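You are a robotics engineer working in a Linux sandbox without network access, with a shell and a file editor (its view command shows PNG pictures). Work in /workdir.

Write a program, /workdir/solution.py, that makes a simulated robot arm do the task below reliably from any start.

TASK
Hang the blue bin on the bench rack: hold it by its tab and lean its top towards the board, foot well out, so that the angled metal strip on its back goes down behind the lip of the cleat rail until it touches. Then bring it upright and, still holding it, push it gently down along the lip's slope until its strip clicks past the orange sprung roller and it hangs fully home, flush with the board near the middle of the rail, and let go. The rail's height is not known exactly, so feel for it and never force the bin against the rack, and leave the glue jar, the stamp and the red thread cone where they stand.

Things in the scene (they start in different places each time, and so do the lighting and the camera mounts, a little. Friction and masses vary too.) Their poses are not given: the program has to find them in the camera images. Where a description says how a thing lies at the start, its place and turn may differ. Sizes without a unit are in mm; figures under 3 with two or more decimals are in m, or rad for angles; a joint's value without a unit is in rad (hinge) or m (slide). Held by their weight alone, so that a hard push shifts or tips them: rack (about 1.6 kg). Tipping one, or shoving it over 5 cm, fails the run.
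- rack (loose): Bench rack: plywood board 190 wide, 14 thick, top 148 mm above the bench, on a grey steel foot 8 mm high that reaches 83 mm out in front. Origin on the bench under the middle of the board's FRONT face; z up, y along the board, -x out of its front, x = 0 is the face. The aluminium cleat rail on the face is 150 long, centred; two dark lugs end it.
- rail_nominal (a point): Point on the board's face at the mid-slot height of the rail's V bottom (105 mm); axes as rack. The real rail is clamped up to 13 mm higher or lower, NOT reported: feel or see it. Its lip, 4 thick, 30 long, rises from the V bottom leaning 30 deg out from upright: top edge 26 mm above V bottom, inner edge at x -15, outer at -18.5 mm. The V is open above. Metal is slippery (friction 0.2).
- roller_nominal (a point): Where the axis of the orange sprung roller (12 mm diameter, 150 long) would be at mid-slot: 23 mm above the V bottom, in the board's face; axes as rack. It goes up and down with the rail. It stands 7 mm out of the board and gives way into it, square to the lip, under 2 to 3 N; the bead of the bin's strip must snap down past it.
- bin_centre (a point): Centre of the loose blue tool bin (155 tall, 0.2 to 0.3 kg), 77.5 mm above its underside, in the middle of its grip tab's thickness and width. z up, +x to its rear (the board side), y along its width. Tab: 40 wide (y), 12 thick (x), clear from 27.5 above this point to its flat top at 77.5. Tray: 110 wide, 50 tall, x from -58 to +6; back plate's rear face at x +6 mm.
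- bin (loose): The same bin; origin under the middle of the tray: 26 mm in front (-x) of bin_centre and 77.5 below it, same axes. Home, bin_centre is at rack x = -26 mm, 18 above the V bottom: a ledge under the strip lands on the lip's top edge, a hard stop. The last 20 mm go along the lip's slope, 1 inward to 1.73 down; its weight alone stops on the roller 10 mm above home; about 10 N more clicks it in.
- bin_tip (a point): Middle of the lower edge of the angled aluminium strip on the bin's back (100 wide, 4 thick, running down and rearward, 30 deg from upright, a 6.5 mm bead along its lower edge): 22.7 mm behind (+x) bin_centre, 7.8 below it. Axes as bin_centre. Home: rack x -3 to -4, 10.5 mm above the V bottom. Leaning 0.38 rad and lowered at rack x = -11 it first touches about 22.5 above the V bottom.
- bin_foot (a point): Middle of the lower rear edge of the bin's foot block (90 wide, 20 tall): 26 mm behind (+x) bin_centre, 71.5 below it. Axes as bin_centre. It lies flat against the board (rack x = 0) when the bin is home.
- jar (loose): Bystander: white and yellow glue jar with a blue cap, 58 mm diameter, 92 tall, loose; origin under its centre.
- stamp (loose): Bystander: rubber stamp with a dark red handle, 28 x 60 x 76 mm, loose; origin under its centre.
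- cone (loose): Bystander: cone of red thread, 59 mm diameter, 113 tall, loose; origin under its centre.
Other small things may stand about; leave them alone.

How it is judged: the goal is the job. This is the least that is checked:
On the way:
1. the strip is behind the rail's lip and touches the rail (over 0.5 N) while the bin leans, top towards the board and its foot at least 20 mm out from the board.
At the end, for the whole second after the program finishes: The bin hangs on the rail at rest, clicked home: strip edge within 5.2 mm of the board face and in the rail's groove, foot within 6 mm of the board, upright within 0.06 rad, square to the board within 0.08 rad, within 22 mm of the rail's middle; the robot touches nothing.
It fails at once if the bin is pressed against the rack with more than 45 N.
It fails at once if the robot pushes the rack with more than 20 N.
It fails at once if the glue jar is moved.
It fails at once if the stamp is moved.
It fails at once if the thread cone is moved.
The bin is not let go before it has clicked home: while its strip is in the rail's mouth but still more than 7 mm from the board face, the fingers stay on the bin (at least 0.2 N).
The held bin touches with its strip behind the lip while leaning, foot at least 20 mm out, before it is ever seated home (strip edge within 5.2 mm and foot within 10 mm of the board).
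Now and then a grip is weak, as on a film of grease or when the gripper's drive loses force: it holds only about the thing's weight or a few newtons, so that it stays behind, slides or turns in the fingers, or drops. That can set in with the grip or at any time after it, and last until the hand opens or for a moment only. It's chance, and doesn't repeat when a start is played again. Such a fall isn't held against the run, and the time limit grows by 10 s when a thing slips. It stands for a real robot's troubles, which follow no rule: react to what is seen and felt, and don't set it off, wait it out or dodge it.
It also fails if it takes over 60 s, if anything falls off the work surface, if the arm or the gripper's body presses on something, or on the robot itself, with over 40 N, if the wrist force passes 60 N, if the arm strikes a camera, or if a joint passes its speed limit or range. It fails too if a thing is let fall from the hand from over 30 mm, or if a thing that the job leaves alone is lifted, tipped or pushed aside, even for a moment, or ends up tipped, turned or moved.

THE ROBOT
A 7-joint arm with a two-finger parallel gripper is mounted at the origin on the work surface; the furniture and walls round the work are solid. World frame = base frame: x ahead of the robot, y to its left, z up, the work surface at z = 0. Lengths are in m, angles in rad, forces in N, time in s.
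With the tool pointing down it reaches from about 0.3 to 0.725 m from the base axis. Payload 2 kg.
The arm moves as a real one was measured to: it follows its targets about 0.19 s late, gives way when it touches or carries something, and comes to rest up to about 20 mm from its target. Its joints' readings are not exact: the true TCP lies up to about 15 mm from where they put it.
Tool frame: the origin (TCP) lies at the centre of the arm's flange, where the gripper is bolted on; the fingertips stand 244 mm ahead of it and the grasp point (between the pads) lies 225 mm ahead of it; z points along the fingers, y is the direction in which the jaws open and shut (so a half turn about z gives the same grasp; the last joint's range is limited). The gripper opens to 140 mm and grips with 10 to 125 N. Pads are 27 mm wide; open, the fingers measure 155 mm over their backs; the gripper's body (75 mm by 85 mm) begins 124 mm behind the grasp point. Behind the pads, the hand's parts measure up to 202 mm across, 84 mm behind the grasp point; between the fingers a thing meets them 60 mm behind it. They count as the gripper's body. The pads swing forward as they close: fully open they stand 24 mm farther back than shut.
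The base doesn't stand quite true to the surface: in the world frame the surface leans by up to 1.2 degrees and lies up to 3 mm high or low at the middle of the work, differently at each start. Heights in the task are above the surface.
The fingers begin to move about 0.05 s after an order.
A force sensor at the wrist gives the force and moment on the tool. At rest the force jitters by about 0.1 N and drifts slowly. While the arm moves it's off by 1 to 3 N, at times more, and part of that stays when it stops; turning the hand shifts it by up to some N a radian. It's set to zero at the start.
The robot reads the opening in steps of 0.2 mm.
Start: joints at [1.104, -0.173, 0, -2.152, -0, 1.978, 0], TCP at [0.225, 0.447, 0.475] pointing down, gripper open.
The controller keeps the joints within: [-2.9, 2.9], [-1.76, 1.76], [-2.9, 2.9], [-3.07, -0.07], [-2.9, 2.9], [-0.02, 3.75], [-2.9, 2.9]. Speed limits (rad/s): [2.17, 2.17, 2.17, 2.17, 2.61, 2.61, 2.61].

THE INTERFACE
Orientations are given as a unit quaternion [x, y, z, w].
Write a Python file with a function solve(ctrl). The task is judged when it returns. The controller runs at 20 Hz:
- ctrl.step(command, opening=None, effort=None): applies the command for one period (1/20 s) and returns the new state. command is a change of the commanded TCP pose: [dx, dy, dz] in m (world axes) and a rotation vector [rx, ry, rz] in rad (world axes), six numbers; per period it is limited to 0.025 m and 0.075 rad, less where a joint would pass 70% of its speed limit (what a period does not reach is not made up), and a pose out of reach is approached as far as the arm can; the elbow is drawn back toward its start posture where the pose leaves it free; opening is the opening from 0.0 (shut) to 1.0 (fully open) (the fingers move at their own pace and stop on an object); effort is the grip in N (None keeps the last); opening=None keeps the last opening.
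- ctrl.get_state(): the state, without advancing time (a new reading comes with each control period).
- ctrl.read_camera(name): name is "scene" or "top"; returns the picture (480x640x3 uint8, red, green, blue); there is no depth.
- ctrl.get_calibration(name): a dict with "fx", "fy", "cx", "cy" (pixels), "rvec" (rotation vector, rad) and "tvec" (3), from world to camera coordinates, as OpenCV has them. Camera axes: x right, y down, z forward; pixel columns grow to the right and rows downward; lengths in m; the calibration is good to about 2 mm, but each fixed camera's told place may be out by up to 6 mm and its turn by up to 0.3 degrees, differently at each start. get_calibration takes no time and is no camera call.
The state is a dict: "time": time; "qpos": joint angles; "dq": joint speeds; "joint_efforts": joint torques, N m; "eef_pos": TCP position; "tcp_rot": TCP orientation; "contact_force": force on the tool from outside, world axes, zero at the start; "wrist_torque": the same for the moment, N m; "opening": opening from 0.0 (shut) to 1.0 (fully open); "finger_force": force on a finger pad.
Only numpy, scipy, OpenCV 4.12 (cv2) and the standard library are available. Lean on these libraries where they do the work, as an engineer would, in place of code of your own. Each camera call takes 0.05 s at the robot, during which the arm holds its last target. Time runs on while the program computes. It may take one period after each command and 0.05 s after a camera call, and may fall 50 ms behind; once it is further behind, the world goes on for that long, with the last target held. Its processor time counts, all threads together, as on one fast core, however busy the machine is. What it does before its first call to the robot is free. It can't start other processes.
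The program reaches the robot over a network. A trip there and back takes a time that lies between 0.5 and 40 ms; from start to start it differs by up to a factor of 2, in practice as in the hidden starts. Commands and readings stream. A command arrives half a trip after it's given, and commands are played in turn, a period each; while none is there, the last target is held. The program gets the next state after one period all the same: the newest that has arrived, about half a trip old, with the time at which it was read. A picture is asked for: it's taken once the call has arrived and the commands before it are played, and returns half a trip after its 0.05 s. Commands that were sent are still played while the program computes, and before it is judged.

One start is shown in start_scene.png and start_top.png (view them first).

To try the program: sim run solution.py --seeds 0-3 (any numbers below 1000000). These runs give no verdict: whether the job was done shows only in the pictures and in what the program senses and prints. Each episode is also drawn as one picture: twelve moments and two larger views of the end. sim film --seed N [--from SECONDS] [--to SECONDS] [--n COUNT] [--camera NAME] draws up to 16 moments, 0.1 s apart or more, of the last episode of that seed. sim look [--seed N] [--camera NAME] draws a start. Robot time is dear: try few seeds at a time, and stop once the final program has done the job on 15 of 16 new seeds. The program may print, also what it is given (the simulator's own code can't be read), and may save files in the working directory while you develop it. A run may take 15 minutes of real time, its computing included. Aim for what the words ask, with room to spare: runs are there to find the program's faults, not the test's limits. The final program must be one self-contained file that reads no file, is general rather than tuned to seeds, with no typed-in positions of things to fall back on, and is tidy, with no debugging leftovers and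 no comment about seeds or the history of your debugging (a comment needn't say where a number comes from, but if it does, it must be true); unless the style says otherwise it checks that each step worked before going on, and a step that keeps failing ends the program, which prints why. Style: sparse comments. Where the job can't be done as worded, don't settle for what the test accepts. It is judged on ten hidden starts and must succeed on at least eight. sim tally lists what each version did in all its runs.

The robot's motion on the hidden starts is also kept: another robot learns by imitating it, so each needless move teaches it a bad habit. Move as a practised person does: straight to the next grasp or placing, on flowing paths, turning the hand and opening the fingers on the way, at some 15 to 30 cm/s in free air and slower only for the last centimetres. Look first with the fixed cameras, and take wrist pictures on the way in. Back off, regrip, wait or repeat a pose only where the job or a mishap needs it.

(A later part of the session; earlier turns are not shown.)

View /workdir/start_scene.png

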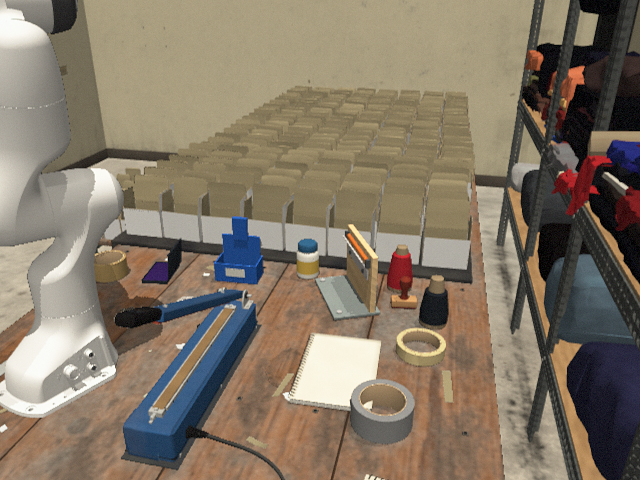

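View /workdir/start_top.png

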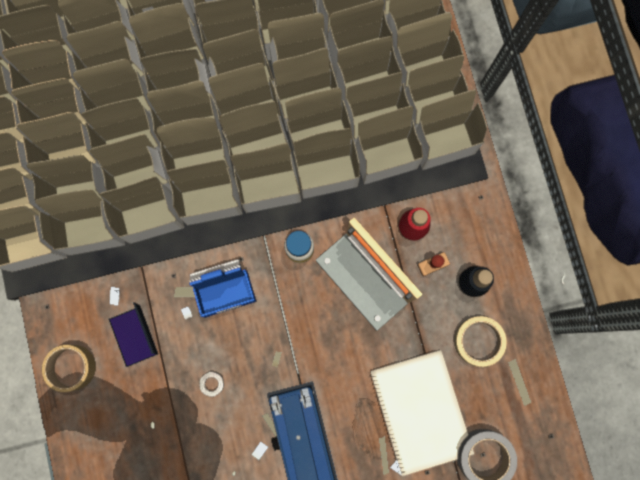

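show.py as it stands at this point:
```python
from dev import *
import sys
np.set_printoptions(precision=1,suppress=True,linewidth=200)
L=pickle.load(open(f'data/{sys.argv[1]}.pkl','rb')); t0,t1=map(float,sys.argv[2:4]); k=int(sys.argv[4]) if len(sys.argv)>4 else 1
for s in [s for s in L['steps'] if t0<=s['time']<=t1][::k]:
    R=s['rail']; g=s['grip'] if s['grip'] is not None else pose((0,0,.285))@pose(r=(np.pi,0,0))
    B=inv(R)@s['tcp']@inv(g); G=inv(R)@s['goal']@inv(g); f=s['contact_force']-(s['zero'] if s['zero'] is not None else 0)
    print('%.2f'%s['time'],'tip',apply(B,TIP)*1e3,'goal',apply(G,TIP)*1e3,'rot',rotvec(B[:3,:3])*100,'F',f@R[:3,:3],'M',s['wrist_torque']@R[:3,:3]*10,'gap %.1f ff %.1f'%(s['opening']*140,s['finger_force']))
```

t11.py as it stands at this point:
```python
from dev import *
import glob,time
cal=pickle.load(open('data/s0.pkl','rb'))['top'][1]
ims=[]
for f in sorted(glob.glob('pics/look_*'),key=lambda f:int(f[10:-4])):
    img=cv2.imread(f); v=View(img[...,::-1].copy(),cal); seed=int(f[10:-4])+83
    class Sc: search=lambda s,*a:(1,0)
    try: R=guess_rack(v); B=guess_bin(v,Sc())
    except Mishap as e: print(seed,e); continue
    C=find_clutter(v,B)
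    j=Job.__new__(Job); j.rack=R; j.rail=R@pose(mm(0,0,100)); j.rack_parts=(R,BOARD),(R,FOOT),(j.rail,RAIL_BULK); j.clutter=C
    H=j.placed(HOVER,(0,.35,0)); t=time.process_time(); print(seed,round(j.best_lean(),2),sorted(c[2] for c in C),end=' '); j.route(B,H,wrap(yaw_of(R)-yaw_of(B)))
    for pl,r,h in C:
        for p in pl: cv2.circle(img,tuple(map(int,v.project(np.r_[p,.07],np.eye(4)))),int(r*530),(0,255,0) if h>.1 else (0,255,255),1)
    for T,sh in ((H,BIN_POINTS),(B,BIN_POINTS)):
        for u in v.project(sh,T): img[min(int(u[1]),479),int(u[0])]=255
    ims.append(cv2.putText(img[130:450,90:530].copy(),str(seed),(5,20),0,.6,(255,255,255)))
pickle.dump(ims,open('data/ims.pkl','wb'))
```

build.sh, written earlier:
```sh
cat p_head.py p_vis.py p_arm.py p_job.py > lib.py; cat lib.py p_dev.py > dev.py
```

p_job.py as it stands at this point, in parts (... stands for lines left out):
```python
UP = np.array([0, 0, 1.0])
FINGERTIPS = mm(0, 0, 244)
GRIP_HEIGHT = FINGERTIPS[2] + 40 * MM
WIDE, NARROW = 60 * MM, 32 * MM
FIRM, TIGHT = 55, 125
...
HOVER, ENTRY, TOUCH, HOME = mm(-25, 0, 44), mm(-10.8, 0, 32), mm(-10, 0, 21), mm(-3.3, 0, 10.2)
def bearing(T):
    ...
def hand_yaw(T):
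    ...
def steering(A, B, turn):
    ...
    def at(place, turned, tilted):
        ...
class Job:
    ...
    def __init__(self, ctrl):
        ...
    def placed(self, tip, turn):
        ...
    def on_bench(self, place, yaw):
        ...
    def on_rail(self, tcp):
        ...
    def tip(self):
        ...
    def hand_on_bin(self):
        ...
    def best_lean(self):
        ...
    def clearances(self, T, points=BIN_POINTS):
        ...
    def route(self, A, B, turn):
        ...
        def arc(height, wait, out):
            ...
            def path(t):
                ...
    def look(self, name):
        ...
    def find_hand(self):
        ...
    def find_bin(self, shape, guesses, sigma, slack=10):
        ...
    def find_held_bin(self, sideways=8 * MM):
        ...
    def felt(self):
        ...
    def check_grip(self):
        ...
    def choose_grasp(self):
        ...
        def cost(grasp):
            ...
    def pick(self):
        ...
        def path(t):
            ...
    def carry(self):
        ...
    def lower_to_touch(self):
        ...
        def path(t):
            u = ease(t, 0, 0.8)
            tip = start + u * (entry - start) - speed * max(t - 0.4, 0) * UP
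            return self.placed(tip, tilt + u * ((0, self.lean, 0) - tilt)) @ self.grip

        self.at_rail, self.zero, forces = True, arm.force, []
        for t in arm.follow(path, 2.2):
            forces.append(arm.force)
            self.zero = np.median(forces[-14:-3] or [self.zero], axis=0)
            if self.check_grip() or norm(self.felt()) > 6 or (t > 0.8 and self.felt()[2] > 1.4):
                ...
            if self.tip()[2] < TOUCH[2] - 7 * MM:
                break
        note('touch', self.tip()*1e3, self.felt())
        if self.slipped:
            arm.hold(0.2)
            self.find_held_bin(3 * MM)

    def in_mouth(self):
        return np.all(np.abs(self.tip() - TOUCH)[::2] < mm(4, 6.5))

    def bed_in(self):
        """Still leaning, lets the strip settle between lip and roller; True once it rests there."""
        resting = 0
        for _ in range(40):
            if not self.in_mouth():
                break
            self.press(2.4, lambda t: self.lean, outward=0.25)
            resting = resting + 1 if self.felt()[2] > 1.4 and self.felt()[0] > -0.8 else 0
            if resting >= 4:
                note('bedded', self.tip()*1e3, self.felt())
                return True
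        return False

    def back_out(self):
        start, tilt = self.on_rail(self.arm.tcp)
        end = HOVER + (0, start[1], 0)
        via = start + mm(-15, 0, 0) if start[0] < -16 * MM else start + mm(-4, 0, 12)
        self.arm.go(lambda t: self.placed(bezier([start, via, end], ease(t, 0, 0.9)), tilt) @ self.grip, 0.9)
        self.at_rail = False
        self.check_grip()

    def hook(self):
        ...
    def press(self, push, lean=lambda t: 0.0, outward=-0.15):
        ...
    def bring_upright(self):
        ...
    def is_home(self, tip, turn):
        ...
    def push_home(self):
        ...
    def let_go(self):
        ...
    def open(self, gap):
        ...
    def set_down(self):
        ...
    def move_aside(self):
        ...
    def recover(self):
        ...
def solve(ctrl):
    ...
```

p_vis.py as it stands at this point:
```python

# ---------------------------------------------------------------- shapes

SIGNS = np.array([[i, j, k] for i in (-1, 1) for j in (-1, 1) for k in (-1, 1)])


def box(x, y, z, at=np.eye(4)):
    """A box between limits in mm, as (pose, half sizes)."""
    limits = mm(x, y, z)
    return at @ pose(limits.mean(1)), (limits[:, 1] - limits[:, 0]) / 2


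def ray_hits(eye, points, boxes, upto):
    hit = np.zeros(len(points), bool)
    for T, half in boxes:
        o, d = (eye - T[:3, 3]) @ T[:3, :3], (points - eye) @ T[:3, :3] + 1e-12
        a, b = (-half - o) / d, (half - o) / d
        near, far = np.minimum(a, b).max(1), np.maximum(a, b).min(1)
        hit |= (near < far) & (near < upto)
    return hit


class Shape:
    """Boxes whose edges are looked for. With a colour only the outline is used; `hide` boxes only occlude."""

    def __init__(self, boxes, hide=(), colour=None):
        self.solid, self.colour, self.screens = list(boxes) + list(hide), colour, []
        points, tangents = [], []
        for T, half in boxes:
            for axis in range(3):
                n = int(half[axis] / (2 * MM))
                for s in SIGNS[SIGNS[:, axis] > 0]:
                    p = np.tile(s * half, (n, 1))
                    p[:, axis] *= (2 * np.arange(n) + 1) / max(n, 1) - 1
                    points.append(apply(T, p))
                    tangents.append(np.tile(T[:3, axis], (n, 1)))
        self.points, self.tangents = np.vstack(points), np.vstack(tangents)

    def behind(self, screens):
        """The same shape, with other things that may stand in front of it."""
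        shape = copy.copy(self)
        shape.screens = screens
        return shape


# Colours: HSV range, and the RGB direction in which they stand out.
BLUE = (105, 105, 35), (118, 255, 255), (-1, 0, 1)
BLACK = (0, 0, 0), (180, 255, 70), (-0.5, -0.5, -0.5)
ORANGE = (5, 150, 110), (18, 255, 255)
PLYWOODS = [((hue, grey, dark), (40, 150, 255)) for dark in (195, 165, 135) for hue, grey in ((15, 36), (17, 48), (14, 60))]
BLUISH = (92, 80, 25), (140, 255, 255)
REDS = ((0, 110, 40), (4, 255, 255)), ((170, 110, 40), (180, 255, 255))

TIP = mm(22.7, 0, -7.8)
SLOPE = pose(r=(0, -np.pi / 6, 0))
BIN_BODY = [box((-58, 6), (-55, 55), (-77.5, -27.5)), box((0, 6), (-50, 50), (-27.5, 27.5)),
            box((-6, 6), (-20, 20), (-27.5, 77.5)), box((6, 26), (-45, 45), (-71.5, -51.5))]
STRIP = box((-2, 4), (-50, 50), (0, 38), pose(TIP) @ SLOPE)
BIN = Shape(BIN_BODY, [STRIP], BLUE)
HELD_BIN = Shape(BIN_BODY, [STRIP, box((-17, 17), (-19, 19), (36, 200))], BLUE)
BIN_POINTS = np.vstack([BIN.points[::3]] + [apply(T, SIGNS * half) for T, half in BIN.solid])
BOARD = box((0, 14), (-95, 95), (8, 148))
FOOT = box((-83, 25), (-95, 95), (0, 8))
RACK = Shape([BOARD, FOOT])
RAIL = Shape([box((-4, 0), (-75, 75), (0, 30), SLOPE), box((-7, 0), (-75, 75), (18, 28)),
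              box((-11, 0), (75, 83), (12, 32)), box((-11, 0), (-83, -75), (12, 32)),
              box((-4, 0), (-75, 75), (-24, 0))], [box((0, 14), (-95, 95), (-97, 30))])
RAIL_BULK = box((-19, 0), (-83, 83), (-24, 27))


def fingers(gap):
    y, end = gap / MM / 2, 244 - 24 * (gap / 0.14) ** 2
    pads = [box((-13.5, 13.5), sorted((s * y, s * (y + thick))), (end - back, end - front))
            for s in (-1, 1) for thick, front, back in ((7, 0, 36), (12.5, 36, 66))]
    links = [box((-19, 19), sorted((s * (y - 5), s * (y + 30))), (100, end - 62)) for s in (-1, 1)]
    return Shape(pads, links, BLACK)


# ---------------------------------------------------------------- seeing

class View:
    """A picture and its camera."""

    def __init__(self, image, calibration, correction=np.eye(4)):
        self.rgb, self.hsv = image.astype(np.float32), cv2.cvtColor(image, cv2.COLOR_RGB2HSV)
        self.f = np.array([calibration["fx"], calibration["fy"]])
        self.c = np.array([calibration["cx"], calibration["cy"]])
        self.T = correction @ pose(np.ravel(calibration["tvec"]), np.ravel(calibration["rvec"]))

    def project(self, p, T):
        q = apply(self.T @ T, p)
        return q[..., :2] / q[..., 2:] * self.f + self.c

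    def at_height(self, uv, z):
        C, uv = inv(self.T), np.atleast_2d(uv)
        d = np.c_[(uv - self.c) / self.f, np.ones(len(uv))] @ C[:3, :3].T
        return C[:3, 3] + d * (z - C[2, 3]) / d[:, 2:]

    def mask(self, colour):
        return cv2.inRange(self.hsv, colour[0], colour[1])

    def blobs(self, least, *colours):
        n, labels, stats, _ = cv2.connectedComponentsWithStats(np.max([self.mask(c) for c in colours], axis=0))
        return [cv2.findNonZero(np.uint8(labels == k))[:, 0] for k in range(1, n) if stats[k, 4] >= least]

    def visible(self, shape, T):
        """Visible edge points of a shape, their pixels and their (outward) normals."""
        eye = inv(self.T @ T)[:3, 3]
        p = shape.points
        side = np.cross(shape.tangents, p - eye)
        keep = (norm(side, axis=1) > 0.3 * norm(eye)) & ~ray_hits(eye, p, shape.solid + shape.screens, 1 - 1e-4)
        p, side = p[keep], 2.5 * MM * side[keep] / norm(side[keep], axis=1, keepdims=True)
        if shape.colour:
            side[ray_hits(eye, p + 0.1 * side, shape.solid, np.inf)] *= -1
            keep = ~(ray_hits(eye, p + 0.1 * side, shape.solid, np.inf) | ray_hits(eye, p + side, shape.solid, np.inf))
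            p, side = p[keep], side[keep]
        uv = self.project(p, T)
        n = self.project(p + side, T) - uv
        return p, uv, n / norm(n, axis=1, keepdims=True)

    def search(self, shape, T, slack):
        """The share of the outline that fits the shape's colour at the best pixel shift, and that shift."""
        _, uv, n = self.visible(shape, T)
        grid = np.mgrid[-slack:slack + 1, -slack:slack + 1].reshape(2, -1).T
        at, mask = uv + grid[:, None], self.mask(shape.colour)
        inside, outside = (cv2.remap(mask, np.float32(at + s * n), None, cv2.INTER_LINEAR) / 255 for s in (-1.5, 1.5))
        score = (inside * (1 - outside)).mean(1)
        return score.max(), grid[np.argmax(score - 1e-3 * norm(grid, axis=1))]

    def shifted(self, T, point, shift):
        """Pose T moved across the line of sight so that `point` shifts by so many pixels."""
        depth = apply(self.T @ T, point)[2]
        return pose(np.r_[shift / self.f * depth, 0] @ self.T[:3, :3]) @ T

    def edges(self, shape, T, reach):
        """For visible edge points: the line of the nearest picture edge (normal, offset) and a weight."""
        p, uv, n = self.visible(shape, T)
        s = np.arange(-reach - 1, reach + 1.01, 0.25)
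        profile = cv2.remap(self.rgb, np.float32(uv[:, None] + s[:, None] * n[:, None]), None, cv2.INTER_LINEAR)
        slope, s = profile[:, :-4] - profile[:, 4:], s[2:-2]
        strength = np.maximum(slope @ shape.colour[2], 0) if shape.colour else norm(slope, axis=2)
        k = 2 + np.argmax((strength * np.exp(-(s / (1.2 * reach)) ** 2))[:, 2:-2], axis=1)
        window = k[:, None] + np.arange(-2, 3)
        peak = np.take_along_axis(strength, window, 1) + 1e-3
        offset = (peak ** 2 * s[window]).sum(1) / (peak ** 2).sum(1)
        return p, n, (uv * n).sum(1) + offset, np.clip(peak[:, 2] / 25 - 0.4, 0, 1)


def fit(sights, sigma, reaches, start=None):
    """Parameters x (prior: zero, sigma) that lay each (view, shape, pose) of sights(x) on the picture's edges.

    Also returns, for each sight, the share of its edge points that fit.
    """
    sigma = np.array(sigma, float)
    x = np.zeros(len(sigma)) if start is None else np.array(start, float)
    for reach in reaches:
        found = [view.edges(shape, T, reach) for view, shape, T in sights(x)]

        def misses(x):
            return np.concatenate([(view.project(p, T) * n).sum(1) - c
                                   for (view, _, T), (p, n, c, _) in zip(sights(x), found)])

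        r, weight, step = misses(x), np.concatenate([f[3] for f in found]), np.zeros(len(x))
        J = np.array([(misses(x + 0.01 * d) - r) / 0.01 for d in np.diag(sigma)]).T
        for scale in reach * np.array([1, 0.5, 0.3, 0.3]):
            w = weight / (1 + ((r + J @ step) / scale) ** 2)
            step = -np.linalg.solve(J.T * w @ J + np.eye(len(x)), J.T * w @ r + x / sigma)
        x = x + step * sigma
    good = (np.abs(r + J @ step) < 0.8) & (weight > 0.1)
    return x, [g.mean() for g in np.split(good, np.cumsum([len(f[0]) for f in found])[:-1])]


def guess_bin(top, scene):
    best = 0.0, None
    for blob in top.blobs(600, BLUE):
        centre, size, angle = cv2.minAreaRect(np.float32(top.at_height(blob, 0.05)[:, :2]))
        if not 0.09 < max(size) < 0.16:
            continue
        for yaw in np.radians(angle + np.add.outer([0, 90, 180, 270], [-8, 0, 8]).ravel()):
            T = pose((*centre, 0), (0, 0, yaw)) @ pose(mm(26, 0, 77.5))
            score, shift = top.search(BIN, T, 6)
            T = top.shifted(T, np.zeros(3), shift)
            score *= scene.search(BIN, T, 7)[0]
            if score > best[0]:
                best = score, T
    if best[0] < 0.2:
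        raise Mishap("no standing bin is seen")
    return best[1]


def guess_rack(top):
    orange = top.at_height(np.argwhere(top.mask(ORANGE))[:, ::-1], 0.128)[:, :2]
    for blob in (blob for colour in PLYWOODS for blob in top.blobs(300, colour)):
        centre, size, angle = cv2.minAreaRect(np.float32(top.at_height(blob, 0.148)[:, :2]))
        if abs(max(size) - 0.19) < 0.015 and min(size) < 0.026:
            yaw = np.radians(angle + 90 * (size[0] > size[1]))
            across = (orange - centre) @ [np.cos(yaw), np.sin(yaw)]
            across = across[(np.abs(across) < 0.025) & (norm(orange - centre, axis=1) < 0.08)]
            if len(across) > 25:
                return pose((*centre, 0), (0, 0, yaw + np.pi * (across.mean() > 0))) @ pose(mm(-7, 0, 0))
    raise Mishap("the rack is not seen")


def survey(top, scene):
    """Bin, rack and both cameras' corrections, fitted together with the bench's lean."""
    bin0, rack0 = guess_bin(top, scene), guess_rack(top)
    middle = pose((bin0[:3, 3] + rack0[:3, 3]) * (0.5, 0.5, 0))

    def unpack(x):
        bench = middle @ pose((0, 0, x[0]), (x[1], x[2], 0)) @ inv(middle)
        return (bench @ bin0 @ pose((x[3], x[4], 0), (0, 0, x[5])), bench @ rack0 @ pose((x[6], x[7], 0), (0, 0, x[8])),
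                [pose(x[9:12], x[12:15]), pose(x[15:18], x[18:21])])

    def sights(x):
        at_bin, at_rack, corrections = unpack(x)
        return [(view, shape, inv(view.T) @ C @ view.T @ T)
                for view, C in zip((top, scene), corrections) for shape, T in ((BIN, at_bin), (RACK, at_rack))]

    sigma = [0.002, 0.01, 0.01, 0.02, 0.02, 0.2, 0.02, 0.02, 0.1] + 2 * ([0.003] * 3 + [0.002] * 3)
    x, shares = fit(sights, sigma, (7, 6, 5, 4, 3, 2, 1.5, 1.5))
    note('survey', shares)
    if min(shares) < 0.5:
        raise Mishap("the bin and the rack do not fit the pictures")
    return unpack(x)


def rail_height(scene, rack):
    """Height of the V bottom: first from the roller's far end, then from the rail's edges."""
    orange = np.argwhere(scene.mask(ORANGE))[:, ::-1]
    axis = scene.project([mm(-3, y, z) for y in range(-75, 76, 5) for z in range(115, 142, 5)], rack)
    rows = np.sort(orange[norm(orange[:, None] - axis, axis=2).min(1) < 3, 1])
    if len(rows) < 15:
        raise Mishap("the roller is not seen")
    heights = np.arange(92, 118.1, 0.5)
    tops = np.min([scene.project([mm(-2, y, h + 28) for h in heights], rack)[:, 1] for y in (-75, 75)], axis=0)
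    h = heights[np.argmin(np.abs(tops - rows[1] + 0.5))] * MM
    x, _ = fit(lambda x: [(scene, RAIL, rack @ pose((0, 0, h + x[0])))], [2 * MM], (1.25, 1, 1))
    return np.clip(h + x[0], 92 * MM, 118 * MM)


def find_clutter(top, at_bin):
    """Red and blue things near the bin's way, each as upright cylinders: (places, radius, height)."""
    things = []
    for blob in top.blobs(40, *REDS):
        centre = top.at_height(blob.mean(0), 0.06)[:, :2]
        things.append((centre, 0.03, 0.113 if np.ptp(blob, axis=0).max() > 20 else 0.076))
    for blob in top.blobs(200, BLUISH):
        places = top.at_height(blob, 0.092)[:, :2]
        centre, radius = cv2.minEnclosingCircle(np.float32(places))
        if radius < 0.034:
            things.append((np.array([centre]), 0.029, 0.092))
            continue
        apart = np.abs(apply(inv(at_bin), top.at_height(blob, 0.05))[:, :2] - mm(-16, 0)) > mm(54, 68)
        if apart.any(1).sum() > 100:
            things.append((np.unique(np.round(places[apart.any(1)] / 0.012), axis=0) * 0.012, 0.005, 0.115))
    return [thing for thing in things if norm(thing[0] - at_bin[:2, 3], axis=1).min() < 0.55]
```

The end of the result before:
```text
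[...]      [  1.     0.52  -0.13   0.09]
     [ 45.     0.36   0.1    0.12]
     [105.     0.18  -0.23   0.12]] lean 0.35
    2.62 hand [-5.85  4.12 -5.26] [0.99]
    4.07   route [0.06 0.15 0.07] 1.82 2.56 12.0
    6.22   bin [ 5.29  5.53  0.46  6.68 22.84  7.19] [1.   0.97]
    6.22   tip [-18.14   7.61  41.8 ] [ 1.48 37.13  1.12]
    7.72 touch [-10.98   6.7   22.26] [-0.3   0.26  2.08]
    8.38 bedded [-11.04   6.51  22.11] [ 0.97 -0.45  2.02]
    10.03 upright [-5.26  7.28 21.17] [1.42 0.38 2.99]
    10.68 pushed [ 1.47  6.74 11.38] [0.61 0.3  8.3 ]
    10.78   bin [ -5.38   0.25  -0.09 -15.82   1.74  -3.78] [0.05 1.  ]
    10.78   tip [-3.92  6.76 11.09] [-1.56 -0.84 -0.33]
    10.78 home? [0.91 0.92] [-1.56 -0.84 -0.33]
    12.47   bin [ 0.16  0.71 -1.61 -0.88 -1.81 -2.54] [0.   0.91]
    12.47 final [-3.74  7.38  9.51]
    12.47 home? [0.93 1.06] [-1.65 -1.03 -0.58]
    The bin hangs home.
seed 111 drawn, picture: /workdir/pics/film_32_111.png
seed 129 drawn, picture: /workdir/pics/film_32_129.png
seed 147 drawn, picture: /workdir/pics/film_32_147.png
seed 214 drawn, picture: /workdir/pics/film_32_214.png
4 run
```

```bash
cd /workdir; python3 show.py k4082 6.9 8.6 1 | cut -c1-150;  python3 show.py k9094 4.2 6 1 | cut -c1-150
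```

View /workdir/pics/film_32_129.png

```text
6.93 tip [-21.5  10.   44.9] goal [-23.    5.8  43.9] rot [ 1.6 35.3 -1.1] F [ 0.1 -0.  -0.5] M [ -1.7 -10.8  -0.1] gap 10.5 ff 54.3
6.98 tip [-21.5   9.8  44.9] goal [-23.    5.8  43.9] rot [ 1.8 35.3 -1.2] F [ 0.   0.  -0.8] M [ -1.7 -10.7  -0.1] gap 10.5 ff 54.3
7.03 tip [-21.4   9.2  44.7] goal [-23.    5.8  43.9] rot [ 1.7 35.3 -1.1] F [ 0.1 -0.3 -0.2] M [ -1.9 -10.7   0.1] gap 10.5 ff 54.3
7.08 tip [-21.4   8.2  44.5] goal [-23.    5.8  43.9] rot [ 1.4 35.3 -1. ] F [-0.2 -0.6 -0.5] M [ -2.3 -10.7   0.2] gap 10.5 ff 54.3
7.13 tip [-21.4   7.6  44.4] goal [-22.8   5.8  43.8] rot [ 1.2 35.3 -0.9] F [-0.2 -0.2 -0. ] M [ -2.6 -10.8   0.3] gap 10.5 ff 54.3
7.18 tip [-21.4   7.8  44.4] goal [-22.3   5.8  43.6] rot [ 1.2 35.3 -0.7] F [-0.4 -0.2  0.1] M [ -2.2 -10.6   0.4] gap 10.5 ff 54.3
7.23 tip [-21.2   8.6  44.6] goal [-21.7   5.8  43.4] rot [ 1.3 35.3 -0.5] F [-0.3  0.3 -0.2] M [ -1.9 -10.5   0.1] gap 10.5 ff 54.3
7.28 tip [-20.8   9.4  45. ] goal [-20.8   5.8  43.1] rot [ 1.5 35.4 -0.3] F [-0.7  0.5  0.4] M [ -1.2 -10.2  -0.1] gap 10.5 ff 54.3
7.33 tip [-20.2   9.8  45.2] goal [-19.9   5.8  42.7] rot [ 1.6 35.5 -0.2] F [-0.6  0.9  0.9] M [-1.  -9.9 -0.1] gap 10.5 ff 54.3
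7.38 tip [-19.1   9.3  45. ] goal [-18.8   5.8  42.3] rot [ 1.5 35.5 -0.1] F [-0.4  0.7  1. ] M [ -1.2 -10.   -0. ] gap 10.5 ff 54.3
7.43 tip [-17.7   8.3  44. ] goal [-17.7   5.8  41.9] rot [ 1.3 35.6 -0. ] F [-0.3  0.7  1.2] M [ -1.6 -10.2   0.3] gap 10.5 ff 54.3
7.48 tip [-16.2   7.2  42.3] goal [-16.6   5.8  41.1] rot [ 1.  35.6  0. ] F [-0.7  0.2  1. ] M [ -2.1 -10.7   0.5] gap 10.5 ff 54.3
7.53 tip [-14.7   6.7  40.4] goal [-15.4   5.8  39.8] rot [ 0.8 35.6  0.1] F [-0.5  0.1  0.5] M [ -2.  -11.1   0.4] gap 10.5 ff 54.3
7.58 tip [-13.6   6.7  38.3] goal [-14.3   5.8  38.5] rot [ 0.8 35.7  0.1] F [-0.1  0.2  0.6] M [ -1.8 -11.2   0.3] gap 10.5 ff 54.3
7.63 tip [-12.7   7.2  36.4] goal [-13.3   5.8  37.2] rot [ 0.8 35.8  0. ] F [0.4 0.6 0.2] M [ -1.6 -11.3   0.1] gap 10.5 ff 54.3
7.68 tip [-12.1   7.7  34.7] goal [-12.5   5.8  36. ] rot [ 0.8 35.9 -0.2] F [ 0.2  0.1 -0.7] M [ -1.2 -11.5  -0.1] gap 10.5 ff 54.3
7.73 tip [-11.7   7.8  33.4] goal [-11.7   5.8  34.8] rot [ 0.6 36.  -0.3] F [ 0.6  0.3 -0.9] M [ -1.2 -11.5  -0.2] gap 10.5 ff 54.3
7.78 tip [-11.5   7.4  32.5] goal [-11.2   5.8  33.7] rot [ 0.4 36.1 -0.2] F [ 0.5  0.7 -0.8] M [ -1.3 -11.5   0. ] gap 10.5 ff 54.3
7.83 tip [-11.6   6.9  31.8] goal [-10.9   5.8  32.7] rot [ 0.2 36.1 -0.1] F [ 0.3 -0.  -0.8] M [ -1.8 -10.7   0.1] gap 10.5 ff 54.3
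7.88 tip [-11.8   6.5  31.4] goal [-10.8   5.8  31.7] rot [ 0.2 36.2  0. ] F [ 0.2  0.1 -0.9] M [ -1.7 -10.9   0.1] gap 10.5 ff 54.3
7.93 tip [-12.    6.6  31.2] goal [-10.8   5.8  30.8] rot [ 0.2 36.3  0.1] F [ 0.3 -0.1 -0.5] M [ -1.6 -10.9   0.1] gap 10.5 ff 54.3
7.98 tip [-12.1   6.9  31. ] goal [-10.8   5.8  29.9] rot [ 0.4 36.4  0.2] F [ 0.  -0.  -0.6] M [ -1.4 -10.9  -0.1] gap 10.5 ff 54.3
8.03 tip [-12.    7.2  30.6] goal [-10.8   5.8  29. ] rot [ 0.6 36.4  0.2] F [-0.1 -0.3 -0.2] M [ -1.3 -10.2  -0. ] gap 10.5 ff 54.3
8.08 tip [-11.2   7.1  29.9] goal [-10.8   5.8  28.1] rot [ 0.6 36.3  0.1] F [-0.  -0.2  0.3] M [ -1.2 -10.6  -0.1] gap 10.5 ff 54.3
8.13 tip [-10.2   6.6  28.7] goal [-10.8   5.8  27.2] rot [ 0.5 36.1 -0.1] F [ 0.1 -0.2  1.4] M [-1.1 -9.7 -0.5] gap 10.5 ff 54.4
8.18 tip [-10.8   6.1  27.6] goal [-10.2   6.6  28.7] rot [ 0.3 36.2 -0.3] F [-1.   0.1  1.2] M [-1.6 -7.2 -0.3] gap 10.5 ff 54.4
8.23 tip [-11.7   5.8  26.4] goal [-10.2   6.6  28.7] rot [ 0.2 36.4 -0.3] F [-0.1 -0.3 -0.7] M [ -2.3 -11.1   0.4] gap 10.5 ff 54.3
8.28 tip [-12.2   6.5  26.1] goal [-10.2   6.6  28.7] rot [ 0.3 36.6 -0.2] F [0.2 0.5 0.1] M [ -0.8 -11.6  -0.2] gap 10.5 ff 54.3
8.33 tip [-12.    7.5  26.9] goal [-10.2   6.6  28.8] rot [ 0.6 36.5 -0.1] F [-0.2  0.4  0. ] M [ -1.1 -11.8  -0.1] gap 10.5 ff 54.3
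8.38 tip [-11.3   8.3  28.2] goal [-10.3   6.6  29.1] rot [ 0.9 36.3  0. ] F [ 0.2 -0.   0. ] M [ -1.  -11.7  -0.1] gap 10.5 ff 54.3
8.43 tip [-10.8   8.5  29.8] goal [-10.6   6.6  29.8] rot [ 1.  36.  -0.1] F [0.  0.3 0.2] M [ -0.9 -10.3  -0. ] gap 10.5 ff 54.3
8.48 tip [-10.2   7.9  31.5] goal [-10.9   6.6  30.8] rot [ 1.  35.8 -0.2] F [ 0.4 -0.2  0.2] M [ -1.4 -11.4   0.1] gap 10.5 ff 54.3
8.53 tip [-10.    7.   33.2] goal [-11.5   6.6  32. ] rot [ 0.8 35.6 -0.5] F [ 0.4 -0.2  0.2] M [ -2.  -11.3   0.1] gap 10.5 ff 54.3
8.58 tip [-10.4   6.4  34.9] goal [-12.2   6.6  33.4] rot [ 0.6 35.5 -0.6] F [ 0.7 -0.4  0.6] M [ -2.2 -11.3   0.3] gap 10.5 ff 54.3
4.20 tip [-310.7  222.   -42. ] goal [-311.   221.8  -43.3] rot [ -0.1  -0.1 278.6] F [ 0.3 -0.6 -0.1] M [-0.3  0.7 -0. ] gap 25.1 ff 0.0
4.25 tip [-310.7  222.1  -41.8] goal [-311.   221.8  -43.3] rot [ -0.1  -0.1 278.8] F [ 1.  -1.2  0.6] M [-2.3 -2.5 -0.7] gap 12.8 ff 2.6
4.30 tip [-310.2  222.1  -41.5] goal [-311.   221.8  -43.3] rot [ -0.2  -0.2 278.8] F [ 0.4  0.2 -0.2] M [1.7 0.9 0.1] gap 10.7 ff 55.8
4.35 tip [-310.2  221.9  -41.5] goal [-311.   221.8  -43.3] rot [ -0.3  -0.1 278.8] F [ 0.1 -0.1 -0.2] M [1.1 0.8 0.2] gap 10.7 ff 55.8
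4.40 tip [-310.3  221.9  -41.6] goal [-311.   221.8  -43.3] rot [ -0.3  -0.1 278.8] F [ 0.3 -0.   0.1] M [ 0.4 -0.1  0.2] gap 10.7 ff 55.8
4.45 tip [-310.3  221.9  -41.5] goal [-311.   221.8  -43.3] rot [ -0.4  -0.  278.8] F [ 0.3 -0.2 -1.2] M [-0.9 -1.5 -0.1] gap 10.7 ff 55.8
4.50 tip [-309.8  221.9  -41.2] goal [-311.   221.8  -43.3] rot [ -0.5  -0.  278.8] F [ 0.1 -0.7 -2.3] M [-0.8  0.5 -0. ] gap 11.2 ff 37.5
4.55 tip [-309.2  222.3  -40.1] goal [-311.   221.8  -43.2] rot [ -0.7  -0.2 278.7] F [-0.2 -0.5 -1.7] M [-0.8  1.  -0.1] gap 11.9 ff 8.2
4.60 tip [-308.5  222.8  -37.6] goal [-311.   221.8  -41.8] rot [ -0.8  -0.3 278.6] F [ 0.1 -0.5 -0.9] M [-0.   1.8  0. ] gap 11.9 ff 5.8
4.65 tip [-308.4  222.9  -34.6] goal [-310.9  221.7  -38.9] rot [ -0.7  -0.2 278.6] F [ 0.3 -0.3 -0.1] M [-0.2  0.1 -0. ] gap 11.9 ff 5.1
4.70 tip [-308.6  222.6  -32. ] goal [-310.9  221.7  -35.6] rot [ -0.7  -0.1 278.6] F [ 0.9 -0.6  0.3] M [-0.7 -1.3 -0.1] gap 11.9 ff 4.9
4.75 tip [-308.9  222.3  -30.2] goal [-310.8  221.7  -32.9] rot [ -0.6  -0.1 278.7] F [ 0.6 -0.4  0. ] M [-1.  -1.5 -0.1] gap 11.9 ff 5.2
4.80 tip [-308.9  222.2  -29.1] goal [-310.8  221.7  -31.3] rot [ -0.6  -0.3 278.8] F [ 0.3 -0.8 -0.5] M [-1.8 -0.6 -0.1] gap 11.9 ff 5.1
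4.85 tip [-308.8  222.4  -28.6] goal [-310.8  221.7  -30.9] rot [ -0.5  -0.6 278.9] F [ 0.2 -0.6 -0.3] M [-1.5 -0.9 -0.2] gap 11.9 ff 5.0
4.90 tip [-308.8  222.5  -28.5] goal [-310.8  221.7  -30.9] rot [ -0.5  -0.6 278.9] F [ 0.2 -0.1 -0.6] M [-1.4 -1.3  0. ] gap 11.9 ff 5.3
4.95 tip [-308.7  222.4  -28.4] goal [-310.8  221.7  -30.9] rot [ -0.5  -0.6 278.8] F [ 0.5  0.2 -0.6] M [-0.7 -1.3  0.2] gap 11.9 ff 5.0
5.00 tip [-308.6  222.4  -28.3] goal [-310.8  221.7  -30.9] rot [ -0.6  -0.6 278.8] F [ 0.3 -0.1 -0.5] M [-1.3 -0.5  0.1] gap 11.9 ff 4.7
5.05 tip [-308.6  222.4  -28.3] goal [-310.8  221.7  -30.9] rot [ -0.7  -0.5 278.9] F [ 0.4 -0.1 -0.1] M [-1.5 -0.6 -0.1] gap 11.9 ff 4.6
5.10 tip [-309.1  222.5  -28.5] goal [-310.8  221.7  -31. ] rot [ -0.7  -0.5 278.9] F [-0.1  0.1  1.4] M [-1.  -0.6  0. ] gap 11.9 ff 5.7
5.15 tip [-309.3  222.6  -28.9] goal [-310.8  221.7  -31.1] rot [ -0.6  -0.5 278.8] F [ 0.7 -0.2  1.5] M [-1.8 -3.2  0.2] gap 11.9 ff 5.9
5.20 tip [-309.4  222.7  -29.9] goal [-310.8  221.7  -31.6] rot [ -0.6  -0.6 278.7] F [ 1.  -0.1  1.7] M [-1.6 -2.4  0.2] gap 11.9 ff 6.3
5.25 tip [-309.3  222.8  -31.5] goal [-310.8  221.7  -32.9] rot [ -0.5  -0.7 278.8] F [ 0.6 -0.2  1.7] M [-1.6 -2.1 -0. ] gap 11.9 ff 6.9
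5.30 tip [-309.3  222.9  -33.6] goal [-310.9  221.7  -34.8] rot [ -0.5  -0.9 278.9] F [ 0.9 -0.5  1.5] M [-1.7 -2.4 -0.2] gap 11.9 ff 7.2
5.35 tip [-309.2  222.9  -36.1] goal [-310.9  221.7  -37.2] rot [ -0.5  -0.9 279. ] F [ 0.7 -0.2  1.2] M [-1.4 -1.8 -0.1] gap 11.9 ff 5.7
5.40 tip [-309.1  222.8  -38.6] goal [-310.9  221.7  -39.6] rot [ -0.5  -0.8 278.9] F [0.9 0.1 1. ] M [-1.4 -1.7 -0.1] gap 11.9 ff 5.2
5.45 tip [-309.   222.6  -40.8] goal [-311.   221.8  -41.9] rot [ -0.6  -0.6 278.9] F [0.5 0.1 0.2] M [-1.3 -1.6 -0.1] gap 11.9 ff 4.9
5.50 tip [-309.1  222.4  -42.5] goal [-311.   221.8  -43.8] rot [ -0.6  -0.4 279. ] F [0.1 0.2 0.3] M [-1.3 -1.9 -0.2] gap 11.9 ff 4.9
5.55 tip [-309.4  222.2  -43.6] goal [-311.   221.8  -45. ] rot [ -0.5  -0.2 279. ] F [0.8 0.  0.7] M [-1.2 -3.5 -0.1] gap 11.9 ff 5.8
5.60 tip [-309.6  222.   -44.1] goal [-311.   221.8  -45.3] rot [ -0.5  -0.  278.9] F [1.1 0.2 0.8] M [-1.4 -4.4  0.2] gap 11.9 ff 6.5
5.65 tip [-309.6  222.   -44.1] goal [-311.   221.8  -45.3] rot [ -0.4  -0.  278.8] F [1.  0.  1.1] M [-1.5 -3.4  0.3] gap 11.9 ff 5.4
5.70 tip [-310.   222.3  -44.2] goal [-311.   221.8  -45.3] rot [ -0.2  -0.2 278.6] F [0.8 0.  1.3] M [-0.4  0.4 -0.1] gap 21.9 ff 0.0
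5.75 tip [-311.   222.2  -44.7] goal [-311.   221.8  -45.3] rot [  0.1  -0.1 278.6] F [0.9 0.2 1.3] M [-0.3  0.3 -0.1] gap 34.2 ff 0.0
5.80 tip [-312.4  221.5  -45.9] goal [-311.   221.8  -45.3] rot [  0.4   0.1 278.6] F [0.2 0.1 1.1] M [-0.3  0.8 -0.1] gap 46.7 ff 0.0
5.85 tip [-313.7  220.5  -47.3] goal [-311.   221.8  -45.3] rot [  0.6   0.5 278.8] F [-0.4  0.1  0.2] M [-0.5  0.9 -0. ] gap 58.4 ff 0.0
5.90 tip [-314.3  219.9  -48.1] goal [-311.   221.8  -45.3] rot [  0.7   0.8 278.8] F [-0.  -0.2 -0.3] M [-0.7  1.  -0. ] gap 60.0 ff 0.0
5.95 tip [-314.3  219.6  -48.4] goal [-311.   221.8  -45.3] rot [  0.7   0.9 278.8] F [ 0.1 -0.2 -0.3] M [-0.7  1.   0.1] gap 60.0 ff 0.0
6.00 tip [-314.2  219.5  -48.4] goal [-311.   221.8  -45.3] rot [  0.7   1.  278.8] F [0.6 0.3 0.5] M [ 0. -0. -0.] gap 60.0 ff 0.0
```

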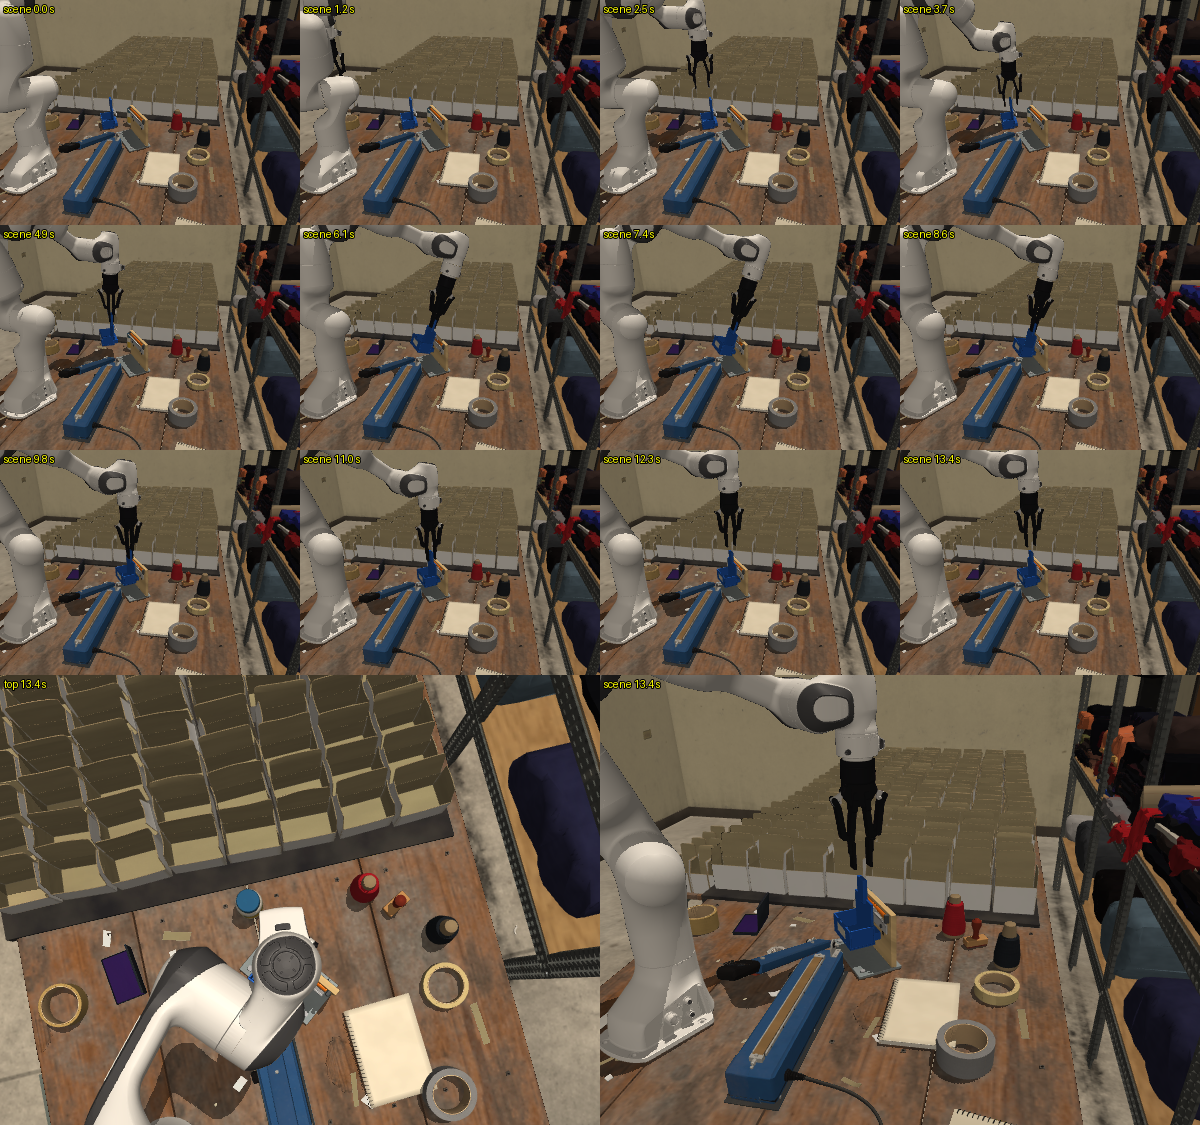

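```bash
cd /workdir; python3 - <<'E'
s=open('p_job.py').read()
a=s.index("    def in_mouth"); b=s.index("    def back_out")
s=s[:a]+'''    def bed_in(self):
        """Still leaning, lets the strip settle between lip and roller; True once it rests there."""
        resting = 0
        for _ in range(50):
            out, _, up = self.tip() - TOUCH
            if abs(out) > 6 * MM or not -6 * MM < up < 14 * MM:
                break
            if resting >= 4:
                note('bedded', self.tip()*1e3, self.felt())
                return abs(out) < 4 * MM and up < 6.5 * MM
            self.press(2.6, lambda t: self.lean, outward=0.25)
            resting = resting + 1 if self.felt()[2] > 1.4 and self.felt()[0] > -0.8 else 0
        return False

'''+s[b:]
s=s.replace("t > 0.8 and self.felt()[2] > 1.4","t > 0.8 and self.felt()[2] > 1.7")
open('p_job.py','w').write(s)
s=open('p_vis.py').read()
s=s.replace("((170, 110, 40), (180, 255, 255))","((0, 135, 40), (6, 255, 255)), ((170, 110, 40), (180, 255, 255))")
open('p_vis.py','w').write(s)
s=open('p_fault.py').read()
s=s.replace("        if on:\n","        if on and opening > 0.1: s.n, on = 10**6, False\n        if on:\n")
open('p_fault.py','w').write(s)
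E
sh build.sh; python3 t11.py | grep -v '\[0.076, 0.092, 0.113, 0.115, 0.115\]' | cut -c1-60
cat > faults.txt <<'E'
FAULTS = {'k6476':(11.8,2.7,999),'k5116':(11.85,4.8,999),'k5650':(11.85,1.0,999),'k9065':(25,2.1,8)}
E
sim run devf.py --seeds 3,4,5,10 | grep -v -e survey -e 'at grasp' -e '^     \['
```

```text
118 0.35 [0.076, 0.092, 0.115, 0.115] 0.00   route [0.11 0.2
124 0.35 [0.092, 0.113, 0.115, 0.115] 0.00   route [0.11 0.2
162 0.35 [0.076, 0.092, 0.115, 0.115] 0.00   route [0.09 0.2
188 0.35 [0.076, 0.092, 0.115, 0.115] 0.00   route [0.06 0.1
193 0.35 [0.076, 0.092, 0.115, 0.115] 0.00   route [0.12 0.4
214 0.35 [0.076, 0.092, 0.113, 0.115, 0.115, 0.115] 0.00   r
216 0.35 [0.076, 0.092, 0.115, 0.115] 0.00   route [0.13 0.4
seed 3: ran (16.28 s, 0.22 s of it while the program computed)
  peaks (forces smoothed over 0.04 s; joint_speed as a share of its limit): {'wrist_N': 7.31, 'joint_speed': 0.56}
  printed:
    log k6476
    0.32 rack [ 472.88 -398.28   -3.49] -0.85 h 95.12 bin [460.63 -98.41  74.67] -0.17 clutter [[  1.     0.61  -0.55   0.11]
    2.97 hand [-4.46  9.79 -2.76] [0.85]
    4.47   route [0.06 0.15 0.07] 1.73 3.32 12.0
    6.53   bin [ 5.36  5.94  0.19 -3.11 10.49  7.85] [0.7  0.92]
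    6.53   tip [-17.56   8.93  41.28] [ 0.68 35.77  1.18]
    7.12 FAULT (11.8, 2.7, 999)
    7.22 SLIP 6.04
    7.22 touch [-14.05   7.34  38.04] [ 0.63  0.58 -0.12]
    7.53   bin [ 0.46  2.56 14.04  3.36 12.78  3.98] [0.62 0.96]
    7.53   tip [-13.59   7.7   34.8 ] [ 0.14 37.45  0.84]
    8.78   bin [-0.68 -0.65 15.8   3.04  1.78  1.17] [0.61 0.92]
    8.78   tip [-25.37   7.88  44.55] [ 0.6  37.65  1.01]
    10.38 touch [-11.45   5.94  22.47] [-0.11 -0.38  2.01]
    10.68   bin [-0.33  0.06 14.87 -2.65  0.88 -1.87] [0.54 0.97]
    10.68   tip [-11.73   5.97  22.13] [-0.18 37.66 -0.13]
    10.88 bedded [-11.72   5.97  22.17] [-0.31 -0.09  2.95]
    12.53 upright [-7.2   4.96 20.83] [1.24 0.24 2.64]
    13.18 pushed [-0.08  5.22 10.3 ] [1.45 0.29 8.32]
    13.28   bin [-4.04 -1.36 15.64  0.26  2.23 -2.97] [0.08 1.  ]
    13.28   tip [-3.85  3.81 10.54] [ 0.23 -0.74 -0.42]
    13.28 home? [0.92 0.97] [ 0.23 -0.74 -0.42]
    14.98   bin [-1.05  0.46 -0.8   2.17 -3.34 -0.16] [0.   0.96]
    14.98 final [-4.87  4.29  9.81]
    14.98 home? [0.77 1.04] [ 0.45 -1.07 -0.44]
    The bin hangs home.
seed 4: ran (14.38 s, 0.17 s of it while the program computed)
  peaks (forces smoothed over 0.04 s; joint_speed as a share of its limit): {'wrist_N': 7.37, 'joint_speed': 0.45}
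  printed:
    log k5116
    0.27 rack [ 469.23 -382.89    0.38] -1.15 h 110.1 bin [440.1  -39.75  75.36] 0.44 clutter [[  1.     0.6   -0.45   0.11]
    2.67 hand [-8.88  9.39 -6.23] [0.85]
    4.17   route [0.12 0.45 0.08] 2.43 6.02 12.0
    6.92   bin [  2.34   3.63   0.73 -20.9   26.65  11.04] [0.49 0.98]
    6.92   tip [-21.17   7.56  42.  ] [-1.   37.61  1.75]
    8.43 touch [-11.43   4.49  21.85] [-0.24 -0.56  2.07]
    8.88 bedded [-11.5    4.24  21.76] [ 1.09 -0.29  2.17]
    8.93 FAULT (11.85, 4.8, 999)
    9.03 SLIP 5.16
    10.53 upright [-5.24  3.18 18.73] [ 1.81 -0.29  2.47]
    11.28 pushed [1.65 6.16 7.95] [1.32 0.26 8.82]
    11.38   bin [ -6.56  -1.48  17.09 -34.77   2.76   1.5 ] [0.15 0.98]
    11.38   tip [-4.4   4.47  9.35] [-3.04 -0.63 -0.04]
    11.38 home? [0.84 1.08] [-3.04 -0.63 -0.04]
    13.08   bin [ 0.09 -0.95  0.06  6.54  8.05 -1.08] [0.08 0.95]
    13.08 final [-4.38  3.54  9.25]
    13.08 home? [0.84 1.09] [-2.39  0.18 -0.16]
    The bin hangs home.
seed 5: ran (19.34 s, 0.22 s of it while the program computed)
  peaks (forces smoothed over 0.04 s; joint_speed as a share of its limit): {'wrist_N': 7.43, 'joint_speed': 0.47}
  printed:
    log k5650
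    0.23 rack [ 470.73 -402.99   -5.2 ] -1.07 h 117.0 bin [ 483.23 -127.82   75.8 ] -0.18 clutter [[  1.     0.58  -0.45   0.11]
    3.18 hand [-5.88  8.71 -3.78] [0.83]
    4.63   route [0.12 0.45 0.06] 2.01 1.61 12.0
    5.58 FAULT (11.85, 1.0, 999)
    5.68 SLIP 5.33
    5.7 s: the bin slipped on the way
    6.13   bin [  2.8    3.2   14.91 -21.32  13.66   0.91] [0.41 0.95]
    6.13   tip [-123.77   73.34   63.33] [-5.34 12.6  47.31]
    6.13 set down 0.88 [ 479.7  -142.6    76.07]
    6.22   route [0.12 0.45 0.03] 1.09 0.1 12.0
    7.97   bin [ 2.16 -1.82 -0.21 -1.47 -0.63  5.02] [0.44 0.94]
    8.03 hand [-8.15  3.86 -5.09] [0.78]
    9.28   route [0.14 0.75 0.06] 2.32 2.0 11.83
    11.93   bin [  1.4    4.22   4.23 -18.86  30.18   4.51] [0.52 0.93]
    11.93   tip [-18.77   5.57  46.87] [-1.63 37.2   0.96]
    13.43 touch [-11.66   4.76  22.24] [-0.   -0.14  2.84]
    13.88 bedded [-11.61   4.66  22.19] [-0.2   0.03  1.62]
    15.53 upright [-6.31  3.51 20.48] [1.17 0.45 2.32]
    16.23 pushed [ 0.4   5.   10.02] [ 0.35 -0.87  9.06]
    16.33   bin [ -4.21  -0.47   0.25 -18.27   8.7   -0.17] [0.06 0.9 ]
    16.33   tip [-3.89  4.36  9.95] [-1.5  -0.22 -0.26]
    16.33 home? [0.91 1.02] [-1.5  -0.22 -0.26]
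    18.04   bin [-0.2   0.36 -1.55 -3.9  -8.98 -7.86] [0.   0.85]
    18.04 final [-4.02  4.5   8.6 ]
    18.04 home? [0.89 1.15] [-1.89 -1.13 -1.04]
    The bin hangs home.
seed 10: ran (26.46 s, 0.23 s of it while the program computed)
  peaks (forces smoothed over 0.04 s; joint_speed as a share of its limit): {'wrist_N': 7.32, 'joint_speed': 0.53}
  printed:
    log k9065
    0.22 rack [ 470.75 -319.08   -1.1 ] -1.12 h 106.61 bin [457.05 -28.05  79.38] -0.2 clutter [[  1.     0.58  -0.46   0.11]
    2.67 hand [-5.68  9.88 -4.29] [0.82]
    4.12   route [0.06 0.15 0.06] 1.71 1.59 12.0
    6.12   bin [  2.98   7.64  -1.68 -11.31  26.09  13.98] [0.6  0.88]
    6.12   tip [-21.37  10.54  39.74] [-0.37 37.59  1.87]
    6.17 FAULT (25, 2.1, 8)
    6.28 SLIP 0.0
    6.28 touch [-21.72  11.92  41.35] [-0.07  0.48  2.95]
    6.58   bin [  15.7     2.3    17.93 -118.65   12.13   13.23] [0.1  0.41]
    6.6 s: the bin is not seen where it should be
    10.38   bin [ -2.33  -2.35   7.9   37.16 -71.77 -34.2 ] [1.   0.91]
    11.59 hand [-9.16  4.95 -3.84] [0.75]
    12.99   route [0.14 0.75 0.01] 2.8 0.4 -1.64
    13.19 SLIP 22.66
    13.2 s: the bin slipped on the way
    13.54 set down 1.0 [ 427.15 -242.47   85.4 ]
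    13.54   route [0.02 0.15 0.  ] 0.55 2.48 -1.64
    14.84   bin [-4.37  0.3  -0.17 -0.74  0.12 15.29] [0.11 0.98]
    14.89 hand [-10.12   2.13  -4.31] [0.8]
    16.09   route [0.14 0.75 0.01] 2.8 1.03 -2.28
    19.19   bin [ 1.03  5.97  3.2   6.41 22.32 11.91] [0.42 0.98]
    19.19   tip [-20.19   7.21  45.24] [ 0.85 39.21  0.74]
    20.79 touch [-12.02   6.69  21.87] [-0.15 -0.32  2.89]
    20.99 bedded [-12.06   6.66  21.83] [0.53 0.06 2.85]
    22.64 upright [-6.22  6.52 19.17] [1.96 0.86 2.65]
    23.29 pushed [0.24 7.76 8.45] [1.51 1.14 8.3 ]
    23.40   bin [-5.4  -0.44  0.83 -9.11 -5.4   1.63] [0.02 0.97]
    23.40   tip [-5.1   7.26  9.29] [-0.62 -1.25  0.2 ]
    23.40 home? [0.73 1.08] [-0.62 -1.25  0.2 ]
    25.10   bin [ -0.06   0.16  -1.39 -16.93  14.11  -4.  ] [0.   0.95]
    25.10 final [-5.25  7.19  7.58]
    25.10 home? [0.71 1.24] [-2.31  0.16 -0.21]
    The bin hangs home.
seed 3 drawn, picture: /workdir/pics/film_36_3.png
seed 4 drawn, picture: /workdir/pics/film_36_4.png
seed 5 drawn, picture: /workdir/pics/film_36_5.png
seed 10 drawn, picture: /workdir/pics/film_36_10.png
4 run
```

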